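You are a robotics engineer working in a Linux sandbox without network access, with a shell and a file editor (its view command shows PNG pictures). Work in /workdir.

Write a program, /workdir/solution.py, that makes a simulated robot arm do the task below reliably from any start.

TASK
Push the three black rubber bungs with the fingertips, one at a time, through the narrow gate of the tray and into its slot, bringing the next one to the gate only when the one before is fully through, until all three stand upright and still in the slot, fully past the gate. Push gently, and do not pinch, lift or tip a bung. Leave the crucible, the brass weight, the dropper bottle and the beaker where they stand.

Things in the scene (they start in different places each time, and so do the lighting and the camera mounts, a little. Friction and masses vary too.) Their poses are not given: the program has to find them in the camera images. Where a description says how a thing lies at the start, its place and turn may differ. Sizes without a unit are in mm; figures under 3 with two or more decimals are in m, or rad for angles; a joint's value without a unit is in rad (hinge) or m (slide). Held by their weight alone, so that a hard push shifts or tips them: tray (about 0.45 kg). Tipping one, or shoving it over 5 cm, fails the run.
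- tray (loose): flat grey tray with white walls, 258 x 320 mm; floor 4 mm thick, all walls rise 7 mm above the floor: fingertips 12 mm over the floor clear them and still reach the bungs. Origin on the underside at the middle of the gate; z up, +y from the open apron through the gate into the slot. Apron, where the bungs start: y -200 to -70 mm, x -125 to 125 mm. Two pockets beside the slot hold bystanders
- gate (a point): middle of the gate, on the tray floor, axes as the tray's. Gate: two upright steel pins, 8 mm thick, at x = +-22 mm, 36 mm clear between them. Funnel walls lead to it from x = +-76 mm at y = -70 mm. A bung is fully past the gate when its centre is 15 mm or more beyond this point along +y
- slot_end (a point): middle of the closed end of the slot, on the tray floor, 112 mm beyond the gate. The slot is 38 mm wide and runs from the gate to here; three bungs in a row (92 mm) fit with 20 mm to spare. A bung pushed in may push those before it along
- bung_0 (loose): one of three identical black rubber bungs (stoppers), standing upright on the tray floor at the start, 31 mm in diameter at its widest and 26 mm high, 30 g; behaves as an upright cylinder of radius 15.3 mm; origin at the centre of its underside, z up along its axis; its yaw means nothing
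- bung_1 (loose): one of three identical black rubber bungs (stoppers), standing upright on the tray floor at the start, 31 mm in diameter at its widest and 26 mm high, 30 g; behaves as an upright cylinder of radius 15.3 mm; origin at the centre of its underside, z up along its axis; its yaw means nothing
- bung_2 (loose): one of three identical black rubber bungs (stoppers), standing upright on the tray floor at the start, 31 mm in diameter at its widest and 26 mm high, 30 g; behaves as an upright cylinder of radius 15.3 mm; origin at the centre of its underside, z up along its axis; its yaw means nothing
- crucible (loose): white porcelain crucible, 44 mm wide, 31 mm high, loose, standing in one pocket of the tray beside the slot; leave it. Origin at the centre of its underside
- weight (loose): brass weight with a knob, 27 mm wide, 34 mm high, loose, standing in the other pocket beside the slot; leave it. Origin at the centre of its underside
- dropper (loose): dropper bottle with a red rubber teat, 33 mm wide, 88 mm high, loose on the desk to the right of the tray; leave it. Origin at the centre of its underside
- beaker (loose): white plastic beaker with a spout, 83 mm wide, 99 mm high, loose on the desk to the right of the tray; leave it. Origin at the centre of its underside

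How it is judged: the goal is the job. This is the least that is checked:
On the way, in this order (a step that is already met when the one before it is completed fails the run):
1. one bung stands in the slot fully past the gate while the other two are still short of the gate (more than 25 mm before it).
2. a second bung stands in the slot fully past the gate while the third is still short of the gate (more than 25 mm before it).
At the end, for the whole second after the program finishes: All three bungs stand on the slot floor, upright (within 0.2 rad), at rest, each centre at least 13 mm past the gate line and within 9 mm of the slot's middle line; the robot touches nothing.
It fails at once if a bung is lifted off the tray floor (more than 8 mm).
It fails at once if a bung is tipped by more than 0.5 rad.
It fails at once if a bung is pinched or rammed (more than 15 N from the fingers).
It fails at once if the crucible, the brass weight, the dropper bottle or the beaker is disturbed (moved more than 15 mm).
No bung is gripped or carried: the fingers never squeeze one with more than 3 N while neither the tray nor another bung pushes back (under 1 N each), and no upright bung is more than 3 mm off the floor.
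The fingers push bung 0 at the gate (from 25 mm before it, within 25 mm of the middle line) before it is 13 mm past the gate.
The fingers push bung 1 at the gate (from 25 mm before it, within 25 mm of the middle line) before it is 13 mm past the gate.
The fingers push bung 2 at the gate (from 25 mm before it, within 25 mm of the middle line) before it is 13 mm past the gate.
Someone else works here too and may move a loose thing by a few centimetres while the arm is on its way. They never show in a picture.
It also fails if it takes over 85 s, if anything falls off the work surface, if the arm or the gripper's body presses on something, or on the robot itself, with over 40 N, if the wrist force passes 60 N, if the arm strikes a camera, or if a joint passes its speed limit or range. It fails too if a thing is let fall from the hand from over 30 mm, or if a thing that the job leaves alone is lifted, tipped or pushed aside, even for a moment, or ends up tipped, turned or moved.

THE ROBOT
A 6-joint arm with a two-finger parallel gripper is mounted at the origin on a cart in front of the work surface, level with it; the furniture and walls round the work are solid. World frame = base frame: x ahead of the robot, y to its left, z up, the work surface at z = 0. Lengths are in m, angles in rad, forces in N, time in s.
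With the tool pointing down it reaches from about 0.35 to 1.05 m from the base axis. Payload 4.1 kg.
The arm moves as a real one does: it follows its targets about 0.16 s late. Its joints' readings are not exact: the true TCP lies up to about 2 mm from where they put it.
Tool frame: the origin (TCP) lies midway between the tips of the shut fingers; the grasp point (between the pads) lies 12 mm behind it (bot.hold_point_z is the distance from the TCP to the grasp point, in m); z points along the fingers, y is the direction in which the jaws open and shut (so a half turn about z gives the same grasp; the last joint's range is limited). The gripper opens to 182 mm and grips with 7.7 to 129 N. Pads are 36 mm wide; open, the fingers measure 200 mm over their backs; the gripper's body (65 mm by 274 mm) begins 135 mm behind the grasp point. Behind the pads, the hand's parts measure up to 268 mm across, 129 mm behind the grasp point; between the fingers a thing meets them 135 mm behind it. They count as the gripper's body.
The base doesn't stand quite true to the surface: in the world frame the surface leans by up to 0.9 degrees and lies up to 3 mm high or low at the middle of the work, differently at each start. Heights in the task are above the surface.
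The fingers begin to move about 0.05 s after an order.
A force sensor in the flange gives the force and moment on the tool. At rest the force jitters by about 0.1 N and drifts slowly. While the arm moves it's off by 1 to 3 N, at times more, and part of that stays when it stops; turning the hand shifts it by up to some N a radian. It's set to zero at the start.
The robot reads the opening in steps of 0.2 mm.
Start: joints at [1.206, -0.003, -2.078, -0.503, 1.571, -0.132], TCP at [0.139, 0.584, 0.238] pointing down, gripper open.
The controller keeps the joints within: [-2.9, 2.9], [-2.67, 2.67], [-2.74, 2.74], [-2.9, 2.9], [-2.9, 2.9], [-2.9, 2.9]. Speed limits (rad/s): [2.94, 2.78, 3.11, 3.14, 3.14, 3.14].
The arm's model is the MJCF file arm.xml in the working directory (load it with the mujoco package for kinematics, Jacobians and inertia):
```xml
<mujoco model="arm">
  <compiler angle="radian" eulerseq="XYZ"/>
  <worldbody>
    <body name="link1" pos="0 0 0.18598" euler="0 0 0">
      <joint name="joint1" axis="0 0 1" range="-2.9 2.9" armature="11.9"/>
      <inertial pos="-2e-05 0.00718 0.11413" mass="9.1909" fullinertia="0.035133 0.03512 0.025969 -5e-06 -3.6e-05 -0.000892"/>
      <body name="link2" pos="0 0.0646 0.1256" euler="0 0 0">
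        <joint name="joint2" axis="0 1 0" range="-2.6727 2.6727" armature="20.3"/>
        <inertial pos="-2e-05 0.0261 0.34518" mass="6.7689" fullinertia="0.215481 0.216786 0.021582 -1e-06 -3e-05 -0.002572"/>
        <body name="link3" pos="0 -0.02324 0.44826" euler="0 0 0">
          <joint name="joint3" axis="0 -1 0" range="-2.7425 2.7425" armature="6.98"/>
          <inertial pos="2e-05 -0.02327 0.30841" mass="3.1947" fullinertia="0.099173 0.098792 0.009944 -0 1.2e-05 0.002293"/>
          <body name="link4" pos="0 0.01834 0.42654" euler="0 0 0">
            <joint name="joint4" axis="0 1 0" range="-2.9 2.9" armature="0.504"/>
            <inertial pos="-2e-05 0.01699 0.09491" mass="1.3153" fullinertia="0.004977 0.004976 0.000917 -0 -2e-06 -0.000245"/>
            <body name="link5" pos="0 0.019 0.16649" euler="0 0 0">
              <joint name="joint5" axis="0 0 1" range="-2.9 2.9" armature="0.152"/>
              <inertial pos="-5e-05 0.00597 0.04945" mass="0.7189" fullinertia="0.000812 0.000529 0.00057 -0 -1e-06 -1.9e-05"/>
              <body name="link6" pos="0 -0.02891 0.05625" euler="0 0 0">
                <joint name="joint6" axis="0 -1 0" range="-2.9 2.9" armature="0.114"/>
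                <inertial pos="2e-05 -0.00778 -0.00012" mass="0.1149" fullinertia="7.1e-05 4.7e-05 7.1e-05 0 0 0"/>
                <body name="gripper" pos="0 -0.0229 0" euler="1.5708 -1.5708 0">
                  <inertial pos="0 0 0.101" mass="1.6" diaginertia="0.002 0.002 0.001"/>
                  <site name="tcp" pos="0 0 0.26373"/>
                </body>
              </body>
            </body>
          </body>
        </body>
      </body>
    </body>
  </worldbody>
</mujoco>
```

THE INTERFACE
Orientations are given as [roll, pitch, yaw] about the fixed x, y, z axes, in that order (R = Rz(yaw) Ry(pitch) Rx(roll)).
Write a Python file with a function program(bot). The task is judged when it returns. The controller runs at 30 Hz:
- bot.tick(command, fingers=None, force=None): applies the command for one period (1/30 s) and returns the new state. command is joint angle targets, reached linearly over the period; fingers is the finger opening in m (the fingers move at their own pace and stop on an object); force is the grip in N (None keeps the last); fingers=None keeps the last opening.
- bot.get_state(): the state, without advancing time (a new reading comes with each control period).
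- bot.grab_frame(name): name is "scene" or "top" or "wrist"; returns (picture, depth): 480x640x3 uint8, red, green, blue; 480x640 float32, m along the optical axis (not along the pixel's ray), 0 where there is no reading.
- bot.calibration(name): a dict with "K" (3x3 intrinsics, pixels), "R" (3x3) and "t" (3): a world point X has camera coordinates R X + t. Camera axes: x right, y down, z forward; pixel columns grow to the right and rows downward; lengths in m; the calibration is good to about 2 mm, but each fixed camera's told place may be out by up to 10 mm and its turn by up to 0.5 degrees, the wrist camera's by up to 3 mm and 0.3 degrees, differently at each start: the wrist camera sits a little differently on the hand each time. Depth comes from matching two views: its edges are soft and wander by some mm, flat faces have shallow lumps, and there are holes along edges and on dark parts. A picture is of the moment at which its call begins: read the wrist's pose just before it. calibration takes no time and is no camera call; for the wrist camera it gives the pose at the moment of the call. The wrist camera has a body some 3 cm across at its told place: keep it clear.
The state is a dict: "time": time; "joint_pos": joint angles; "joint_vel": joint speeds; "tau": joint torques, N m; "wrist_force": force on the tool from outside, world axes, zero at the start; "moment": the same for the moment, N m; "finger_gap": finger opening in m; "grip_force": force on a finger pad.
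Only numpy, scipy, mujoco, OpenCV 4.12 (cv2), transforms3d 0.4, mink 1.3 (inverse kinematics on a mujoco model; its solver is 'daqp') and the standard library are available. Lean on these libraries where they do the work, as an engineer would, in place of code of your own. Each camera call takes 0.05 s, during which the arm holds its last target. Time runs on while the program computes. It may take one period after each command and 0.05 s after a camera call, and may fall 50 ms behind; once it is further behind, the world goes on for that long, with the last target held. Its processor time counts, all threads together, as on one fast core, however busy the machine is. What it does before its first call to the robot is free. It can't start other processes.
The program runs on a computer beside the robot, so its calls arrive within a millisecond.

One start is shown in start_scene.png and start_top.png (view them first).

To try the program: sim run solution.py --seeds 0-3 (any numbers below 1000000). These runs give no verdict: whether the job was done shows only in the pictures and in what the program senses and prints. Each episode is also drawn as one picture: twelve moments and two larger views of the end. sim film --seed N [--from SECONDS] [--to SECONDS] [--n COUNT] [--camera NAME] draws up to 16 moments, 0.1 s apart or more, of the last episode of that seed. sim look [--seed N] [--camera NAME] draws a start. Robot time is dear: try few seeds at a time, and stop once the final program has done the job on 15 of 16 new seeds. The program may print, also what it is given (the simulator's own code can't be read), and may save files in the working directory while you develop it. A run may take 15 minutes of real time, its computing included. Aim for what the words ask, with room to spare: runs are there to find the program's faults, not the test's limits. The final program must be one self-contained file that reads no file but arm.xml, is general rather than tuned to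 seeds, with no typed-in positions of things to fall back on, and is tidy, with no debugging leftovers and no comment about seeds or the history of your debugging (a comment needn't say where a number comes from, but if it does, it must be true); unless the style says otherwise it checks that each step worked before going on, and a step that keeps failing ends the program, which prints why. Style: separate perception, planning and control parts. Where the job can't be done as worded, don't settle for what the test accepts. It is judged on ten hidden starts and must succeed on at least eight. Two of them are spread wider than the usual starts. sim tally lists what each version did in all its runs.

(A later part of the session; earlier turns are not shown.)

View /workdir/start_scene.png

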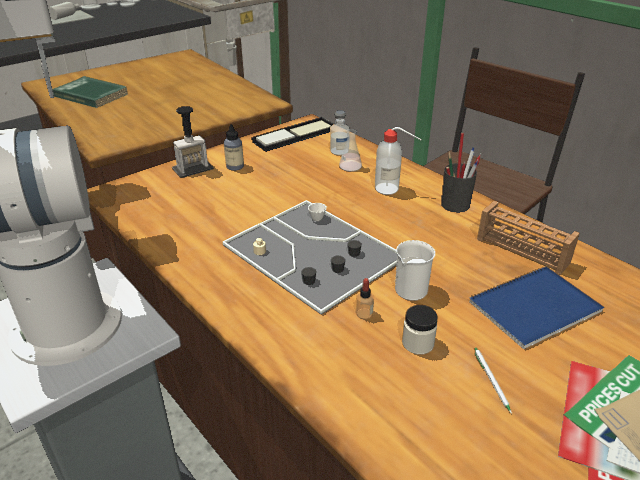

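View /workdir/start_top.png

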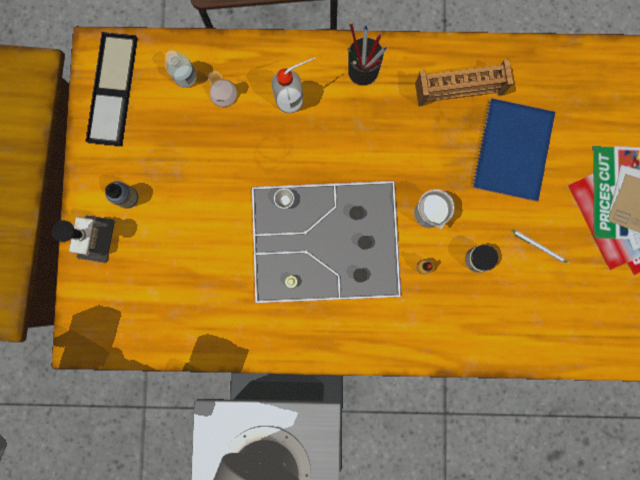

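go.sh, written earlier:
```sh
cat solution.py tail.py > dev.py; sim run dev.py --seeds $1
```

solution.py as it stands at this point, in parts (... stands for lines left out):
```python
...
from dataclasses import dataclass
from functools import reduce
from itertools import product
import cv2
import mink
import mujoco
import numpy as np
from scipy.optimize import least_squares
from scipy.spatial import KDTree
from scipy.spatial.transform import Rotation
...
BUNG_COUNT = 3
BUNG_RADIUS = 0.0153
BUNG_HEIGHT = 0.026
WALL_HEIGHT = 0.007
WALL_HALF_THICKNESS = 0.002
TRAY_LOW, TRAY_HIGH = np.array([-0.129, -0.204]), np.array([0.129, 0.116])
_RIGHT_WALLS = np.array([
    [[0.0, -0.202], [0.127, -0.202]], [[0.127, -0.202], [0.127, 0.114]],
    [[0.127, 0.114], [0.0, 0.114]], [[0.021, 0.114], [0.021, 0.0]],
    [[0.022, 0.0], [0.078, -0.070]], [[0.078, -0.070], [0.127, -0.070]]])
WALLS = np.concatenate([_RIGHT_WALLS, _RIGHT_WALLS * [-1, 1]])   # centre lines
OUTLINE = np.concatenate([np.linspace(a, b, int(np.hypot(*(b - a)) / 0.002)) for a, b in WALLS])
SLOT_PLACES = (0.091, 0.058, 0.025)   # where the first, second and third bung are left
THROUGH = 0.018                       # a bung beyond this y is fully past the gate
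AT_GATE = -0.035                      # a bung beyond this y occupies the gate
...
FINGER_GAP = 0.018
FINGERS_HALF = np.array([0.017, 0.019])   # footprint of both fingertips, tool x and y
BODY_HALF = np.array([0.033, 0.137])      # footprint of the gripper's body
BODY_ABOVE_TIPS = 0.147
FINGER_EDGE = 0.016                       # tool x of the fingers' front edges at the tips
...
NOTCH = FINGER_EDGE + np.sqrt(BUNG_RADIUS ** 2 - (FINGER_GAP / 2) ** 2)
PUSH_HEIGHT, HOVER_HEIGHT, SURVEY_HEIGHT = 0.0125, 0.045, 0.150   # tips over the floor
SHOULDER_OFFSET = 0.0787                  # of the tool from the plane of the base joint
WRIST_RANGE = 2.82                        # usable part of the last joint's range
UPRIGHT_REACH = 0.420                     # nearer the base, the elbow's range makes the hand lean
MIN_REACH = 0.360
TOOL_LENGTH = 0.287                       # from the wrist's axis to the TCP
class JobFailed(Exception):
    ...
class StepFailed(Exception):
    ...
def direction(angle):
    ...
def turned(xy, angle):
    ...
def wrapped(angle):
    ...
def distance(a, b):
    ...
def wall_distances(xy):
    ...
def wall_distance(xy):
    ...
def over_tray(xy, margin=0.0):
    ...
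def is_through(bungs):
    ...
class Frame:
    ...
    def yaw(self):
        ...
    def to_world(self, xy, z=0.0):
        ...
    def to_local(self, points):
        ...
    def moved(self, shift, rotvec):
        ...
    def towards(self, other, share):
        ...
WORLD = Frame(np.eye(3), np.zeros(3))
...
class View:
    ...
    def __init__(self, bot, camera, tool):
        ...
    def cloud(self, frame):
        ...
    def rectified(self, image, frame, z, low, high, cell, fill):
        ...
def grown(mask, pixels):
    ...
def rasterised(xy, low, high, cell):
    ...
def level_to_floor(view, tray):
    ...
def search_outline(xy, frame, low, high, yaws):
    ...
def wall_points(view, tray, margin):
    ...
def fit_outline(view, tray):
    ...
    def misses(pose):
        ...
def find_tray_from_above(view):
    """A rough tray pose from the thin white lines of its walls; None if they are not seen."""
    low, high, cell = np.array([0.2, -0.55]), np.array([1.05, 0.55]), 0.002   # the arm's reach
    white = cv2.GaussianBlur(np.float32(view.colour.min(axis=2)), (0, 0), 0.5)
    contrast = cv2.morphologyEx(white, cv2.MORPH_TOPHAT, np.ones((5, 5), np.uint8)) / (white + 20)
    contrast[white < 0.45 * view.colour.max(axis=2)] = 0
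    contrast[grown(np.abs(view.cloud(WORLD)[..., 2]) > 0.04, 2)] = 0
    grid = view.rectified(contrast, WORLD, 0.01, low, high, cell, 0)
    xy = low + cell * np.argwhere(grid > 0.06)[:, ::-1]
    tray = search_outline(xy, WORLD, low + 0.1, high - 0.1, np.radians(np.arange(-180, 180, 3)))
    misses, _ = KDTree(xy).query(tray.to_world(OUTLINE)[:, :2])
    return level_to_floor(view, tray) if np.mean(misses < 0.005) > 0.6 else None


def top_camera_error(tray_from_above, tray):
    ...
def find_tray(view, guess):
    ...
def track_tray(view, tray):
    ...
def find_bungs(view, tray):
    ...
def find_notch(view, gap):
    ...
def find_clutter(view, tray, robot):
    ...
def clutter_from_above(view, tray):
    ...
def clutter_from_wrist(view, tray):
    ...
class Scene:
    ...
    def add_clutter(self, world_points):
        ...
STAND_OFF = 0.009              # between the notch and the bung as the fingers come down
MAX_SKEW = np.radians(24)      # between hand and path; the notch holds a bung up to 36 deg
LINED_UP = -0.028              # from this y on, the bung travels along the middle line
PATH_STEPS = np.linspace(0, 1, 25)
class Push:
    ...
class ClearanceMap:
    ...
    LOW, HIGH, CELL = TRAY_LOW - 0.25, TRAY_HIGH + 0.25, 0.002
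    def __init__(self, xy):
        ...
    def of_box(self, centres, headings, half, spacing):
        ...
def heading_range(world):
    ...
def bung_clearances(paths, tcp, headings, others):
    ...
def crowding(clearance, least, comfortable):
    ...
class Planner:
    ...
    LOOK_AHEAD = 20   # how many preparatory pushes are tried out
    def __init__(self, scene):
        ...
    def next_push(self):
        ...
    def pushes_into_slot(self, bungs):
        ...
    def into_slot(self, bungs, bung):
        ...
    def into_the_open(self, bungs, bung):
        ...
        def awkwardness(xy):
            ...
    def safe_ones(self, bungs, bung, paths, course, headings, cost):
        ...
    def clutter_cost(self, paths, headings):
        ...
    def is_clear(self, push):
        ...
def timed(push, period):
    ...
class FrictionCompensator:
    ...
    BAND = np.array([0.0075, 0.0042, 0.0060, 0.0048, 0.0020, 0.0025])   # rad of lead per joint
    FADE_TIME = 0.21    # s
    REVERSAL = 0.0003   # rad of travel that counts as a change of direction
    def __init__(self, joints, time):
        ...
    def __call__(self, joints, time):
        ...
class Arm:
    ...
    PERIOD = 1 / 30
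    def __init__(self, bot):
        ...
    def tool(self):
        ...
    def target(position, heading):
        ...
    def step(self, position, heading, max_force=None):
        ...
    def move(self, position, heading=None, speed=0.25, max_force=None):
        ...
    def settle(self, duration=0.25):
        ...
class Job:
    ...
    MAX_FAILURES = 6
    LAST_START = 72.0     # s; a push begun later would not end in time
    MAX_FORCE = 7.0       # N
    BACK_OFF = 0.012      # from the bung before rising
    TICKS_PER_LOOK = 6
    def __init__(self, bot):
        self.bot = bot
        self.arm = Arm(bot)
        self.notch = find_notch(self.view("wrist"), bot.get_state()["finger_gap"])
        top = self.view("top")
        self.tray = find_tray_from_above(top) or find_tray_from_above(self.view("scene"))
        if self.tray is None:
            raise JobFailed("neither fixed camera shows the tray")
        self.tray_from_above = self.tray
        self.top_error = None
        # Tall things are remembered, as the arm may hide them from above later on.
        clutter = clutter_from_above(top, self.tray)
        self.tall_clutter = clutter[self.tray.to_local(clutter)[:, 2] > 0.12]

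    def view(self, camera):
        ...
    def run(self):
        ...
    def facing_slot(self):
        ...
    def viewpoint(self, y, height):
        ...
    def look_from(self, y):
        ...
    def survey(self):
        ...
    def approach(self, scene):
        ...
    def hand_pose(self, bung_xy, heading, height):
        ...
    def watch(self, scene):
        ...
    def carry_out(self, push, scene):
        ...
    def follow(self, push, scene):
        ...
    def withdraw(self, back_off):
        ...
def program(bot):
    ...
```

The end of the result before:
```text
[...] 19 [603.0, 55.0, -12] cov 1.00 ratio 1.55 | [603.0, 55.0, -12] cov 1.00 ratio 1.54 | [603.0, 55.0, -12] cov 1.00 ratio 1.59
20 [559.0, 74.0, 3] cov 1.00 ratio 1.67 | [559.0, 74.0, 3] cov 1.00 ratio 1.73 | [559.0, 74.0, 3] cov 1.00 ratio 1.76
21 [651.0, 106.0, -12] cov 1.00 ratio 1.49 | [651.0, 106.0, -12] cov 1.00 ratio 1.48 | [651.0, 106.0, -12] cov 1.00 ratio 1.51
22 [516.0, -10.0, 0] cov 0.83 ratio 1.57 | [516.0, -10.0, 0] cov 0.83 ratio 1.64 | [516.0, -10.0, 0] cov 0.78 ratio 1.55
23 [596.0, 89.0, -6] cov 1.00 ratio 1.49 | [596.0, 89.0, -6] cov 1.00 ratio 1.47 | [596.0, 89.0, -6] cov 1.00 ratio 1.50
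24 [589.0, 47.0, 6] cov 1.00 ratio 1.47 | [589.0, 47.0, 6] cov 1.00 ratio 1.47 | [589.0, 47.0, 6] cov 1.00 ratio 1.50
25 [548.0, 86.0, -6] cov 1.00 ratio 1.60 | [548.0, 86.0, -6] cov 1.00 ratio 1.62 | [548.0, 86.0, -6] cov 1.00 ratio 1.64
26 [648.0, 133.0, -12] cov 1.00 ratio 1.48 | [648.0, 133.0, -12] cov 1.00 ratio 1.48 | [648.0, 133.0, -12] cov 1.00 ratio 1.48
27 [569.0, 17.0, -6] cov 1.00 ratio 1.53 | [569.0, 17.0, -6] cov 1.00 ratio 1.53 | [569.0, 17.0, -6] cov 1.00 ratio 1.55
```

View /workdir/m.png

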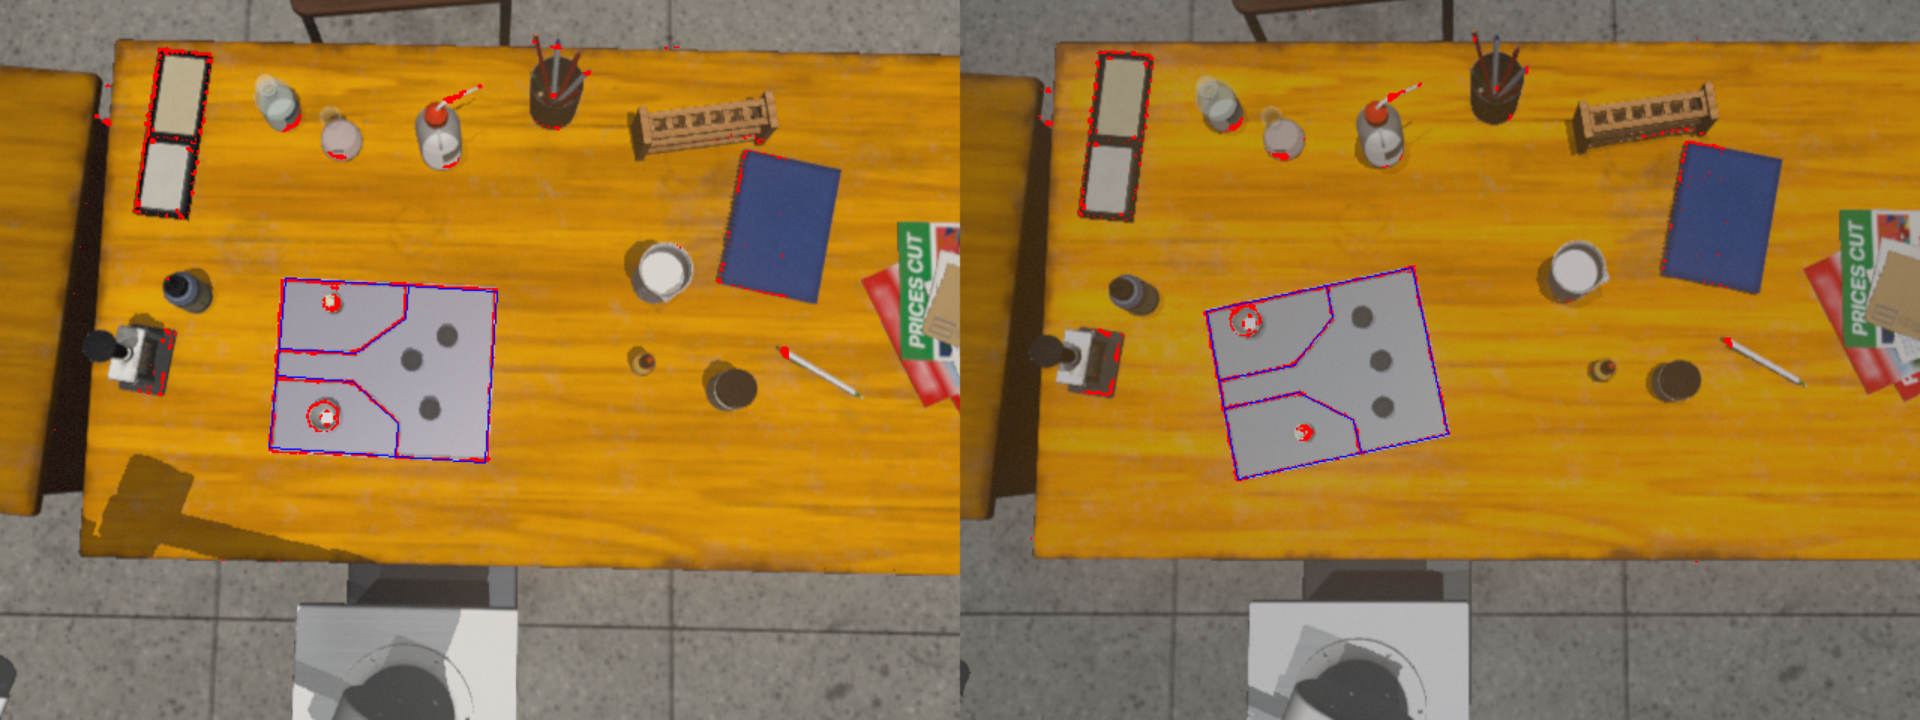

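```bash
cd /workdir; python3 - <<'E'
s=open('solution.py').read()
def rep(a,b,n=1):
    global s
    assert s.count(a)==n,(a,s.count(a))
    s=s.replace(a,b)
rep('''        self.tray = find_tray_from_above(top) or find_tray_from_above(self.view("scene"))
''','''        self.tray_from_above = find_tray_from_above(top)
        self.tray = self.tray_from_above or find_tray_from_above(self.view("scene"))
''')
rep('''        self.tray_from_above = self.tray
        self.top_error = None
''','''        self.top_error = None if self.tray_from_above else np.zeros(3)
''')
rep("> 0.6 else None","> 0.55 else None")
open('solution.py','w').write(s)
E
for r in 1010 1013; do sh go.sh $r; done
```

```text
seed 1010: ran (47.47 s, 0.75 s of it while the program computed)
  peaks (forces smoothed over 0.04 s; joint_speed as a share of its limit): {'wrist_N': 2.24, 'joint_speed': 0.54}
  printed:
    4.7 survey [474.9  91.6   6.5] 12.4 [  68.2 -114.   -67.8 -116.3   -1.4 -127.7] notch [30.4  0.7] [-4.   2.4  0.1]
    5.2 push 2 [89.8 89.1 88.9 89.1 89.8 90. ]
       start [8.7 2.1 9.4 0.9] ahead [-1.4 -1.  -0.6] aside [-0.2 -0.1  0.2] h [12.3 12.9] gate x [-0.1  0.1 -0.2  0.1  0.1] tilt [14. 24.] nan 0 tray mv [1.7 1.1] F 2.8
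    18.7 survey [474.7  91.7   6.4] 12.3 [   0.    90.1   68.6 -114.   -67.4 -116.7] notch [30.4  0.7] [-3.8  2.3  0.2]
    19.8 push 2 [49.9 48.8 49.3 60.1 86.6 90. ]
       start [9.3 2.1 9.2 0.2] ahead [-1.2 -0.9 -0.5] aside [-0.4  0.   0.1] h [12.4 13.3] gate x [-0.6  0.  -0.2 -0.1 -0.   0.1] tilt [12. 26.] nan 0 tray mv [ 1.4 -0.3] F 3.4
    33.3 survey [474.7  91.8   6.4] 12.3 [   0.1   90.3    0.1   56.7   68.2 -114.4] notch [30.4  0.7] [-3.9  2.2  0.2]
    34.4 push 2 [130.2 131.9 132.4 122.6  93.8  90. ]
       start [8.8 1.1 8.4 0.8] ahead [-1.  -0.8 -0.3] aside [-0.4 -0.   0.2] h [12.3 12.9] gate x [ 0.  -0.4  0.1  0.6 -0.2  0.4] tilt [12. 31.] nan 0 tray mv [ 1.9 -0.2] F 3.6
    46.1 survey [475.9  91.6   6.3] 12.3 [ 0.3 90.5 -0.4 24.3  0.3 56.9] notch [30.4  0.7] [-5.   2.4  0.2]
    Done: all three bungs stand in the slot.
    qmax [1.21, 0.46, 2.7, 1.35, 1.57, 2.67]
    log 474
seed 1010 drawn, picture: /workdir/pics/film_35_1010.png
1 run
seed 1013: ran (49.24 s, 0.78 s of it while the program computed)
  peaks (forces smoothed over 0.04 s; joint_speed as a share of its limit): {'wrist_N': 2.17, 'joint_speed': 0.49}
  printed:
    4.8 survey [492.2  85.    6.4] -1.3 [  12.   -86.   -57.3 -115.8   49.8 -135.3] notch [29.5 -2.1] [-0.9  4.   2.6]
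    5.5 push 0 [ 71.3  88.1 123.6 132.3  96.7  90. ]
       start [10.5  0.   9.7  0.6] ahead [-0.7 -0.5  0.2] aside [-0.   0.4  0.9] h [11.6 13.7] gate x [ 1.5 -0.2 -0.9 -1.4 -0.1] tilt [ 8. 63.] nan 0 tray mv [0.7 0.1] F 3.7
    21.4 survey [492.   85.    6.4] -1.3 [   0.    90.5  -57.1 -115.6   49.5 -135.5] notch [29.5 -2.1] [-0.7  4.   2.6]
    22.4 push 1 [50.1 51.3 56.2 70.2 88.6 90. ]
       start [10.6  1.6  8.9 -0.1] ahead [-0.7 -0.5 -0. ] aside [0.2 0.3 0.5] h [11.6 13.9] gate x [0.  0.4 0.3 0.5 0.4] tilt [50. 95.] nan 0 tray mv [ 0.2 -1.4] F 3.1
    35.6 survey [492.   85.1   6.4] -1.2 [   0.1   90.8    0.1   56.3   50.  -135.5] notch [29.5 -2.1] [-0.7  3.8  2.6]
    36.5 push 2 [120.  119.2 115.7 105.   91.   90. ]
       start [ 9.5 -0.4  8.4  0.4] ahead [-0.7 -0.5 -0.1] aside [0.2 0.5 0.7] h [12.3 12.9] gate x [0.6 0.4 0.5 0.4 0.1 0.6 0. ] tilt [ 9. 18.] nan 0 tray mv [0.7 0.3] F 2.4
    47.9 survey [492.9  84.8   6.8] -1.3 [-0.3 23.9 -0.1 90.5 -0.1 56.7] notch [29.5 -2.1] [-1.6  4.2  2.2]
    Done: all three bungs stand in the slot.
    qmax [1.21, 0.44, 2.7, 1.34, 1.57, 2.42]
    log 492
seed 1013 drawn, picture: /workdir/pics/film_36_1013.png
1 run
```

```bash
cd /workdir; for r in 2000-2003 2004-2007 2008-2011 2012-2015; do sim run solution.py --seeds $r | grep -v -e drawn -e printed: | sed 's/peaks.*limit)://'; done
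python3 -c "
import cv2,glob,numpy as np
I=[cv2.imread(glob.glob(f'pics/film_*_{k}.png')[0])[675:1010,60:540] for k in range(2000,2016)]
cv2.imwrite('m.png',np.vstack([np.hstack(I[i:i+4]) for i in range(0,16,4)]))
J=[]
for k in range(2000,2016):
    f=cv2.imread(glob.glob(f'pics/film_*_{k}.png')[0]);J.append(cv2.resize(np.hstack([f[60:185,70:230],f[510:635,970:1130]]),None,fx=1.5,fy=1.5,interpolation=cv2.INTER_CUBIC))
cv2.imwrite('m2.png',np.vstack([np.hstack(J[i:i+4]) for i in range(0,16,4)]))"
```

View /workdir/m.png

View /workdir/m2.png

```text
seed 2000: ran (46.35 s, 0.78 s of it while the program computed)
   {'wrist_N': 2.27, 'joint_speed': 0.46}
    Done: all three bungs stand in the slot.
seed 2001: ran (59.28 s, 0.97 s of it while the program computed)
   {'wrist_N': 2.36, 'joint_speed': 0.64}
    Step failed: the bung slipped out of the notch.
    Done: all three bungs stand in the slot.
seed 2002: ran (45.3 s, 0.78 s of it while the program computed)
   {'wrist_N': 2.17, 'joint_speed': 0.42}
    Done: all three bungs stand in the slot.
seed 2003: ran (63.03 s, 0.97 s of it while the program computed)
   {'wrist_N': 2.37, 'joint_speed': 0.72}
    Done: all three bungs stand in the slot.
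4 run
seed 2004: ran (50.13 s, 0.77 s of it while the program computed)
   {'wrist_N': 2.13, 'joint_speed': 0.5}
    Done: all three bungs stand in the slot.
seed 2005: ran (47.73 s, 0.8 s of it while the program computed)
   {'wrist_N': 2.19, 'joint_speed': 0.53}
    Done: all three bungs stand in the slot.
seed 2006: ran (47.13 s, 0.74 s of it while the program computed)
   {'wrist_N': 2.18, 'joint_speed': 0.44}
    Done: all three bungs stand in the slot.
seed 2007: ran (45.42 s, 0.82 s of it while the program computed)
   {'wrist_N': 2.3, 'joint_speed': 0.52}
    Done: all three bungs stand in the slot.
4 run
seed 2008: ran (48.83 s, 0.75 s of it while the program computed)
   {'wrist_N': 2.14, 'joint_speed': 0.48}
    Done: all three bungs stand in the slot.
seed 2009: ran (47.24 s, 0.71 s of it while the program computed)
   {'wrist_N': 2.27, 'joint_speed': 0.46}
    Done: all three bungs stand in the slot.
seed 2010: ran (49.12 s, 0.77 s of it while the program computed)
   {'wrist_N': 2.4, 'joint_speed': 0.47}
    Done: all three bungs stand in the slot.
seed 2011: ran (46.02 s, 0.75 s of it while the program computed)
   {'wrist_N': 2.47, 'joint_speed': 0.49}
    Done: all three bungs stand in the slot.
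4 run
seed 2012: ran (47.79 s, 0.89 s of it while the program computed)
   {'wrist_N': 2.29, 'joint_speed': 0.49}
    Done: all three bungs stand in the slot.
seed 2013: ran (47.81 s, 0.84 s of it while the program computed)
   {'wrist_N': 2.19, 'joint_speed': 0.5}
    Done: all three bungs stand in the slot.
seed 2014: ran (47.71 s, 0.86 s of it while the program computed)
   {'wrist_N': 2.34, 'joint_speed': 0.51}
    Done: all three bungs stand in the slot.
seed 2015: ran (47.73 s, 1.03 s of it while the program computed)
   {'wrist_N': 2.31, 'joint_speed': 0.52}
    Done: all three bungs stand in the slot.
4 run
```

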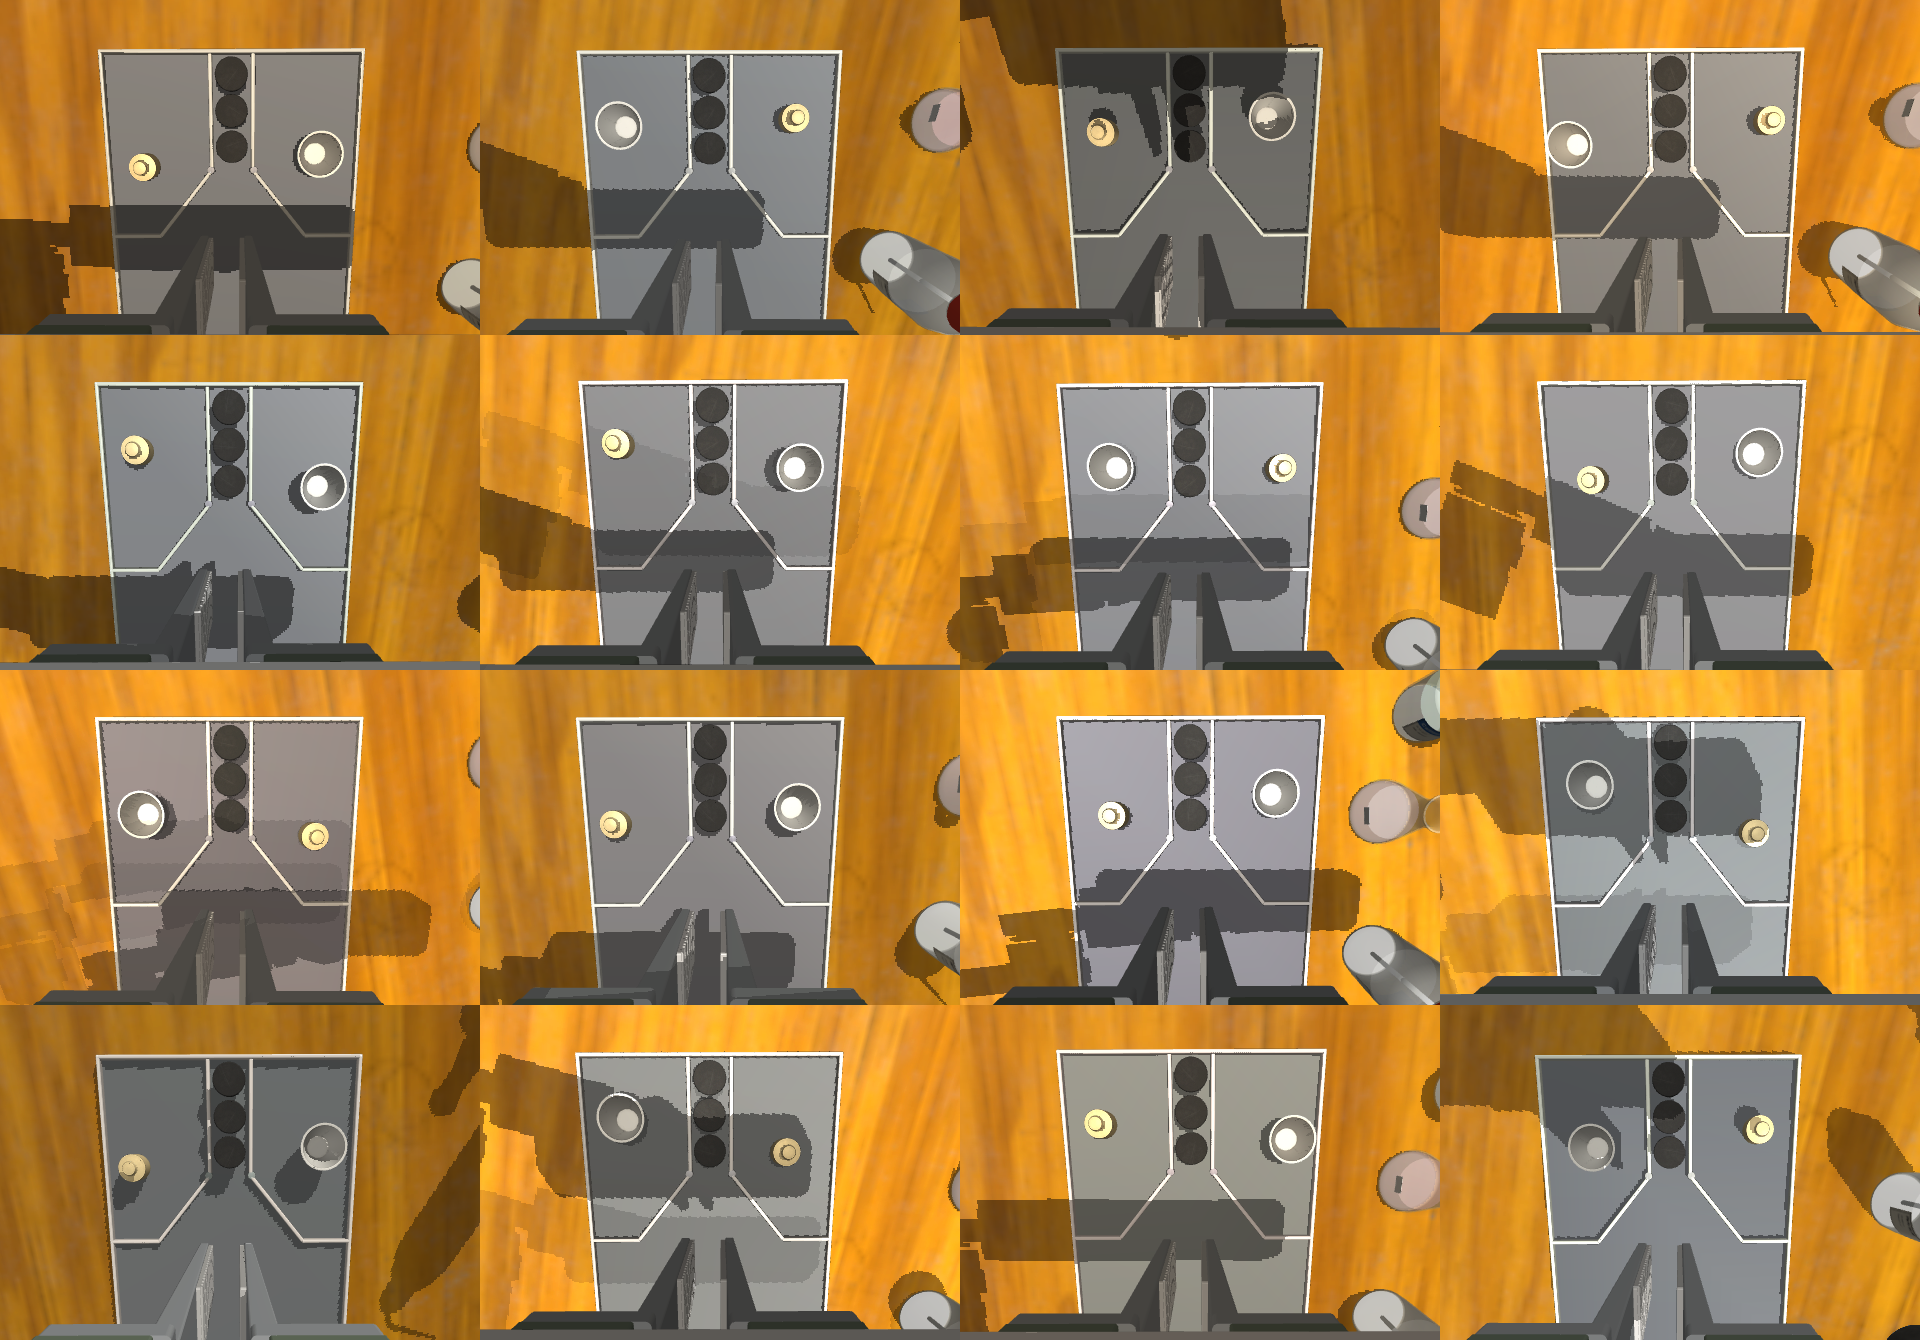

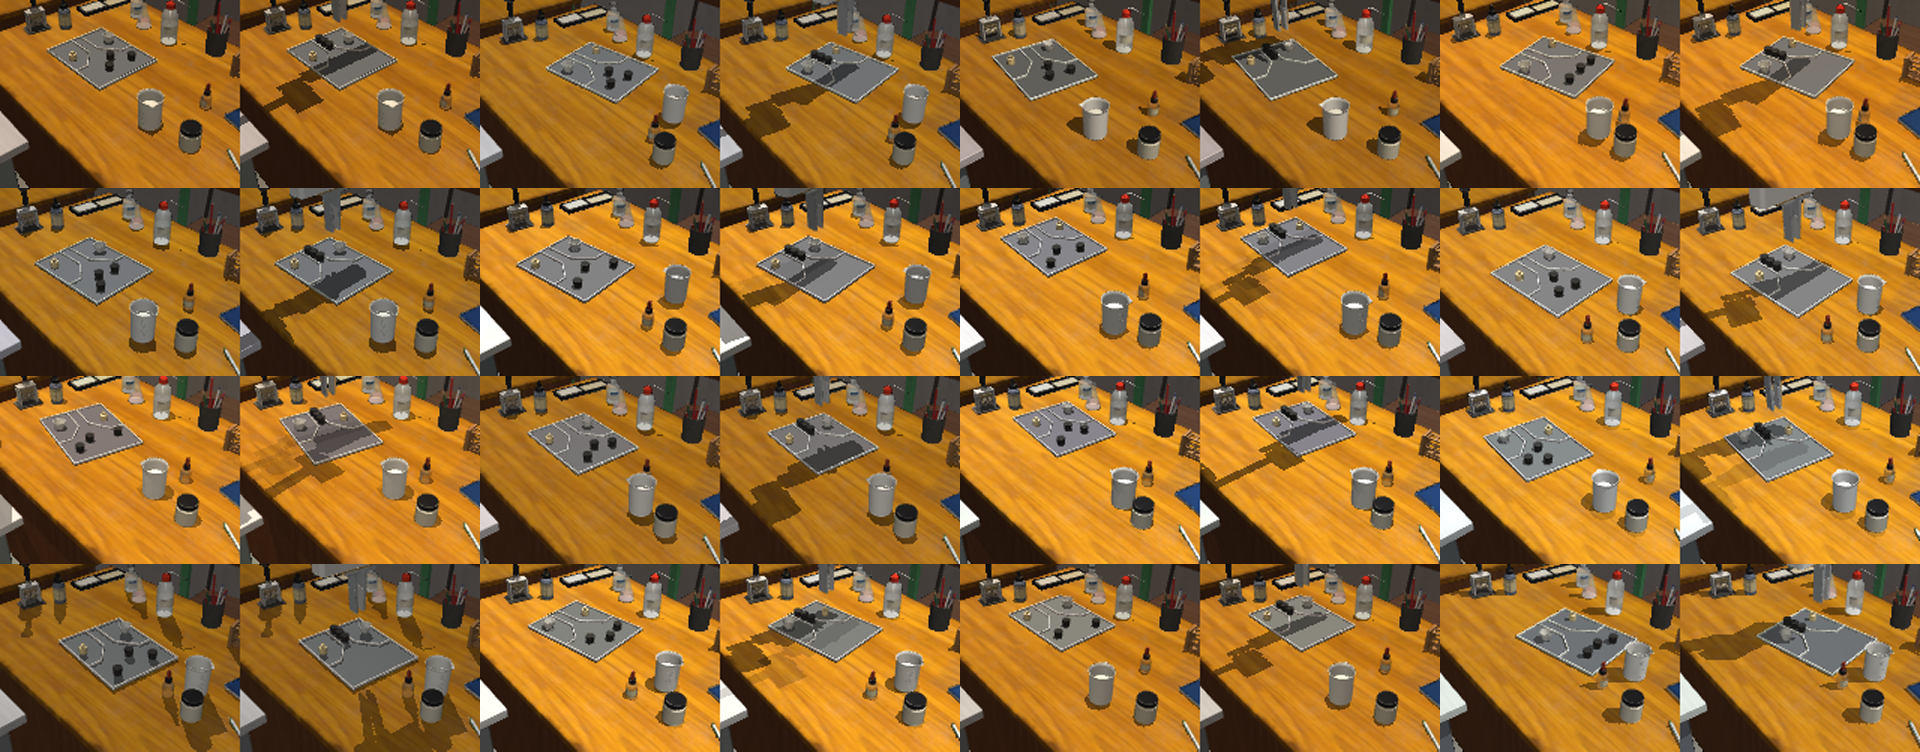

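```bash
cd /workdir; sim film --seed 2001 --from 5 --to 57 --n 16 --camera wrist; sim tally | tail -30
```

View /workdir/pics/part_2001_0.png

```text
picture: /workdir/pics/part_1_2001.png
versions 1-1: 1 runs
version 2, dev.py: 2 runs, on seeds 0-1; peak wrist force 3 N, highest fall 0 mm, largest shift of a thing to be left alone 0 mm
version 3, dev.py: 3 runs, on seeds 11,15,20; peak wrist force 3 N, highest fall 0 mm, largest shift of a thing to be left alone 0 mm
version 4, dev.py: 2 runs, on seeds 2-3; peak wrist force 3 N, highest fall 0 mm, largest shift of a thing to be left alone 0 mm
version 5, stress.py: 2 runs, on seeds 4-5; peak wrist force 4 N, highest fall 0 mm, largest shift of a thing to be left alone 1 mm
version 6, dev.py: 2 runs, on seeds 5,11; peak wrist force 6 N, highest fall 0 mm, largest shift of a thing to be left alone 0 mm
version 7, dev.py: 1 runs, on seeds 5; peak wrist force 2 N, highest fall 0 mm, largest shift of a thing to be left alone 0 mm
version 8, dev.py: 2 runs, on seeds 14,24; peak wrist force 3 N, highest fall 0 mm, largest shift of a thing to be left alone 0 mm
version 9, stress.py: 1 runs, on seeds 7; peak wrist force 2 N, highest fall 0 mm, largest shift of a thing to be left alone 0 mm
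version 10, solution.py: 16 runs, on seeds 1000-1015; peak wrist force 3 N, highest fall 0 mm, largest shift of a thing to be left alone 0 mm
version 11, grab.py: 2 runs, on seeds 1010,1013; peak wrist force 0 N, highest fall 0 mm, largest shift of a thing to be left alone 0 mm
version 12, dev.py: 2 runs, on seeds 1010,1013; peak wrist force 2 N, highest fall 0 mm, largest shift of a thing to be left alone 0 mm
version 13, solution.py as it stands: 16 runs, on seeds 2000-2015; peak wrist force 2 N, highest fall 0 mm, largest shift of a thing to be left alone 0 mm
```

```text
The path /workdir/pics/part_2001_0.png does not exist. Please provide a valid path.
```

View /workdir/pics/part_1_2001.png

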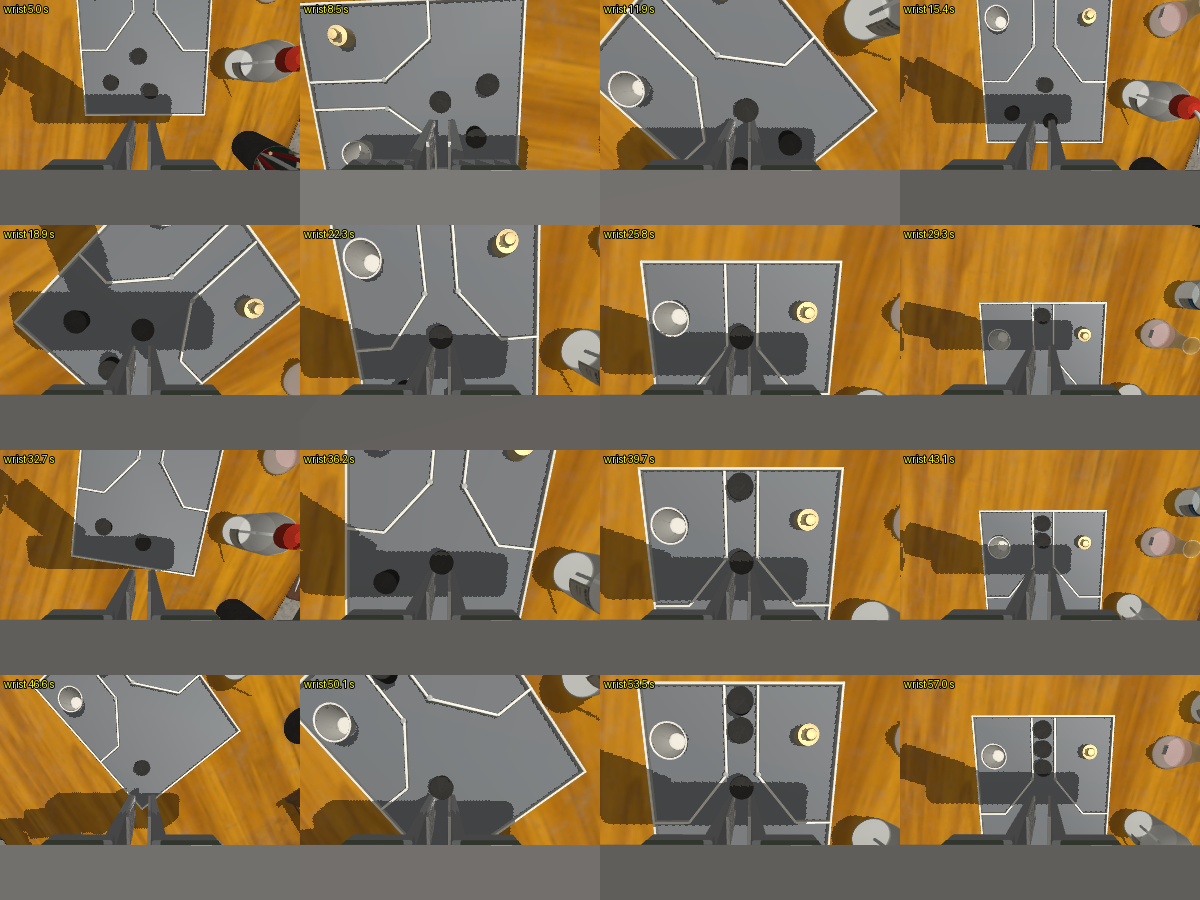

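```bash
cd /workdir; sim film --seed 2001 --from 9 --to 12.75 --n 16 --camera wrist | tee o.txt; cp $(cut -d' ' -f2 o.txt) m.png
```

View /workdir/m.png

```text
picture: /workdir/pics/part_2_2001.png
```

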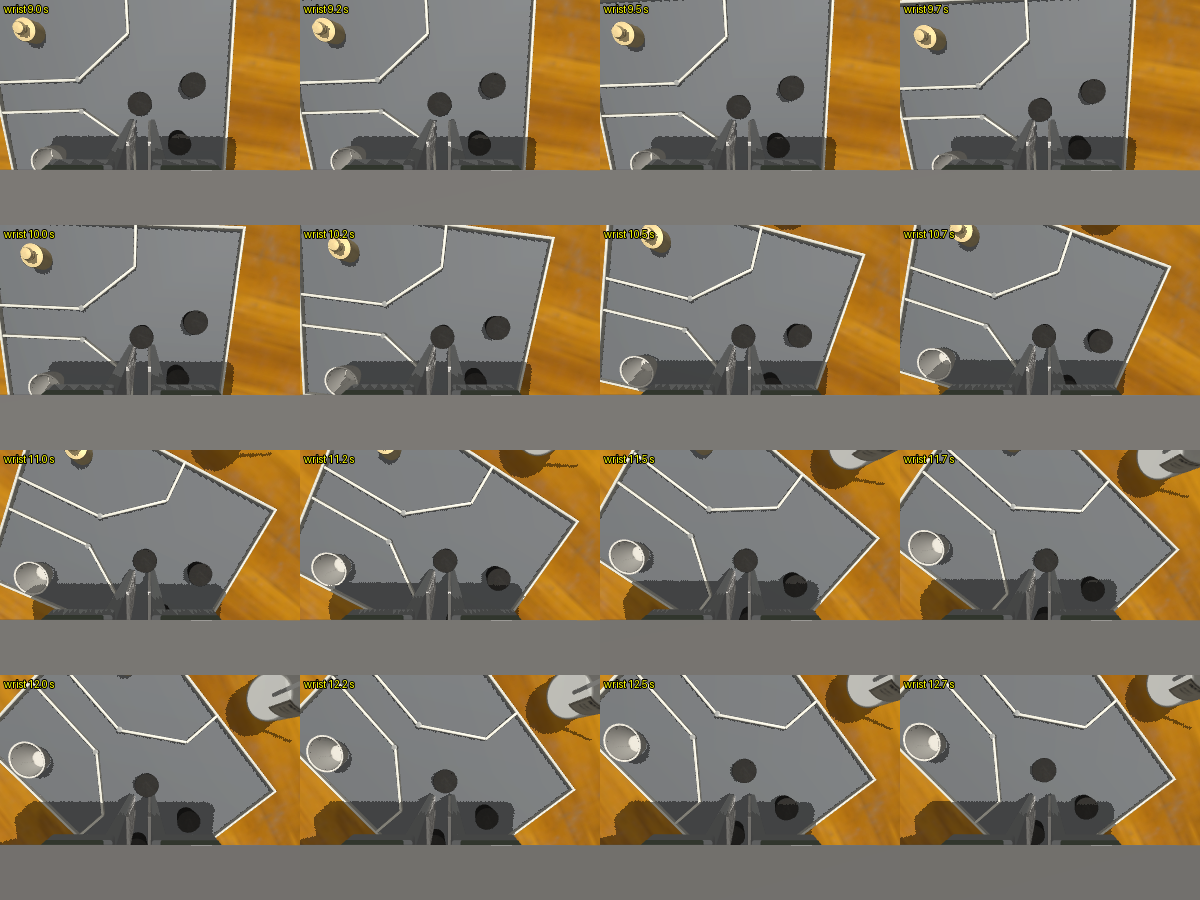

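```bash
cd /workdir; rm -rf d t __pycache__ an.py an2.py av.py dev.py go.sh grab.py idn.py jl.py lg.py mc.py off.py probe.py stress.py tail.py tt.py tv.py m.png m2.png o.txt; ls; grep -n -i -e seed -e debug -e pickle solution.py; sim tally | tail -1
```

```text
arm.xml
pics
solution.py
start_scene.png
start_top.png
version 13, solution.py as it stands: 16 runs, on seeds 2000-2015; peak wrist force 2 N, highest fall 0 mm, largest shift of a thing to be left alone 0 mm
```

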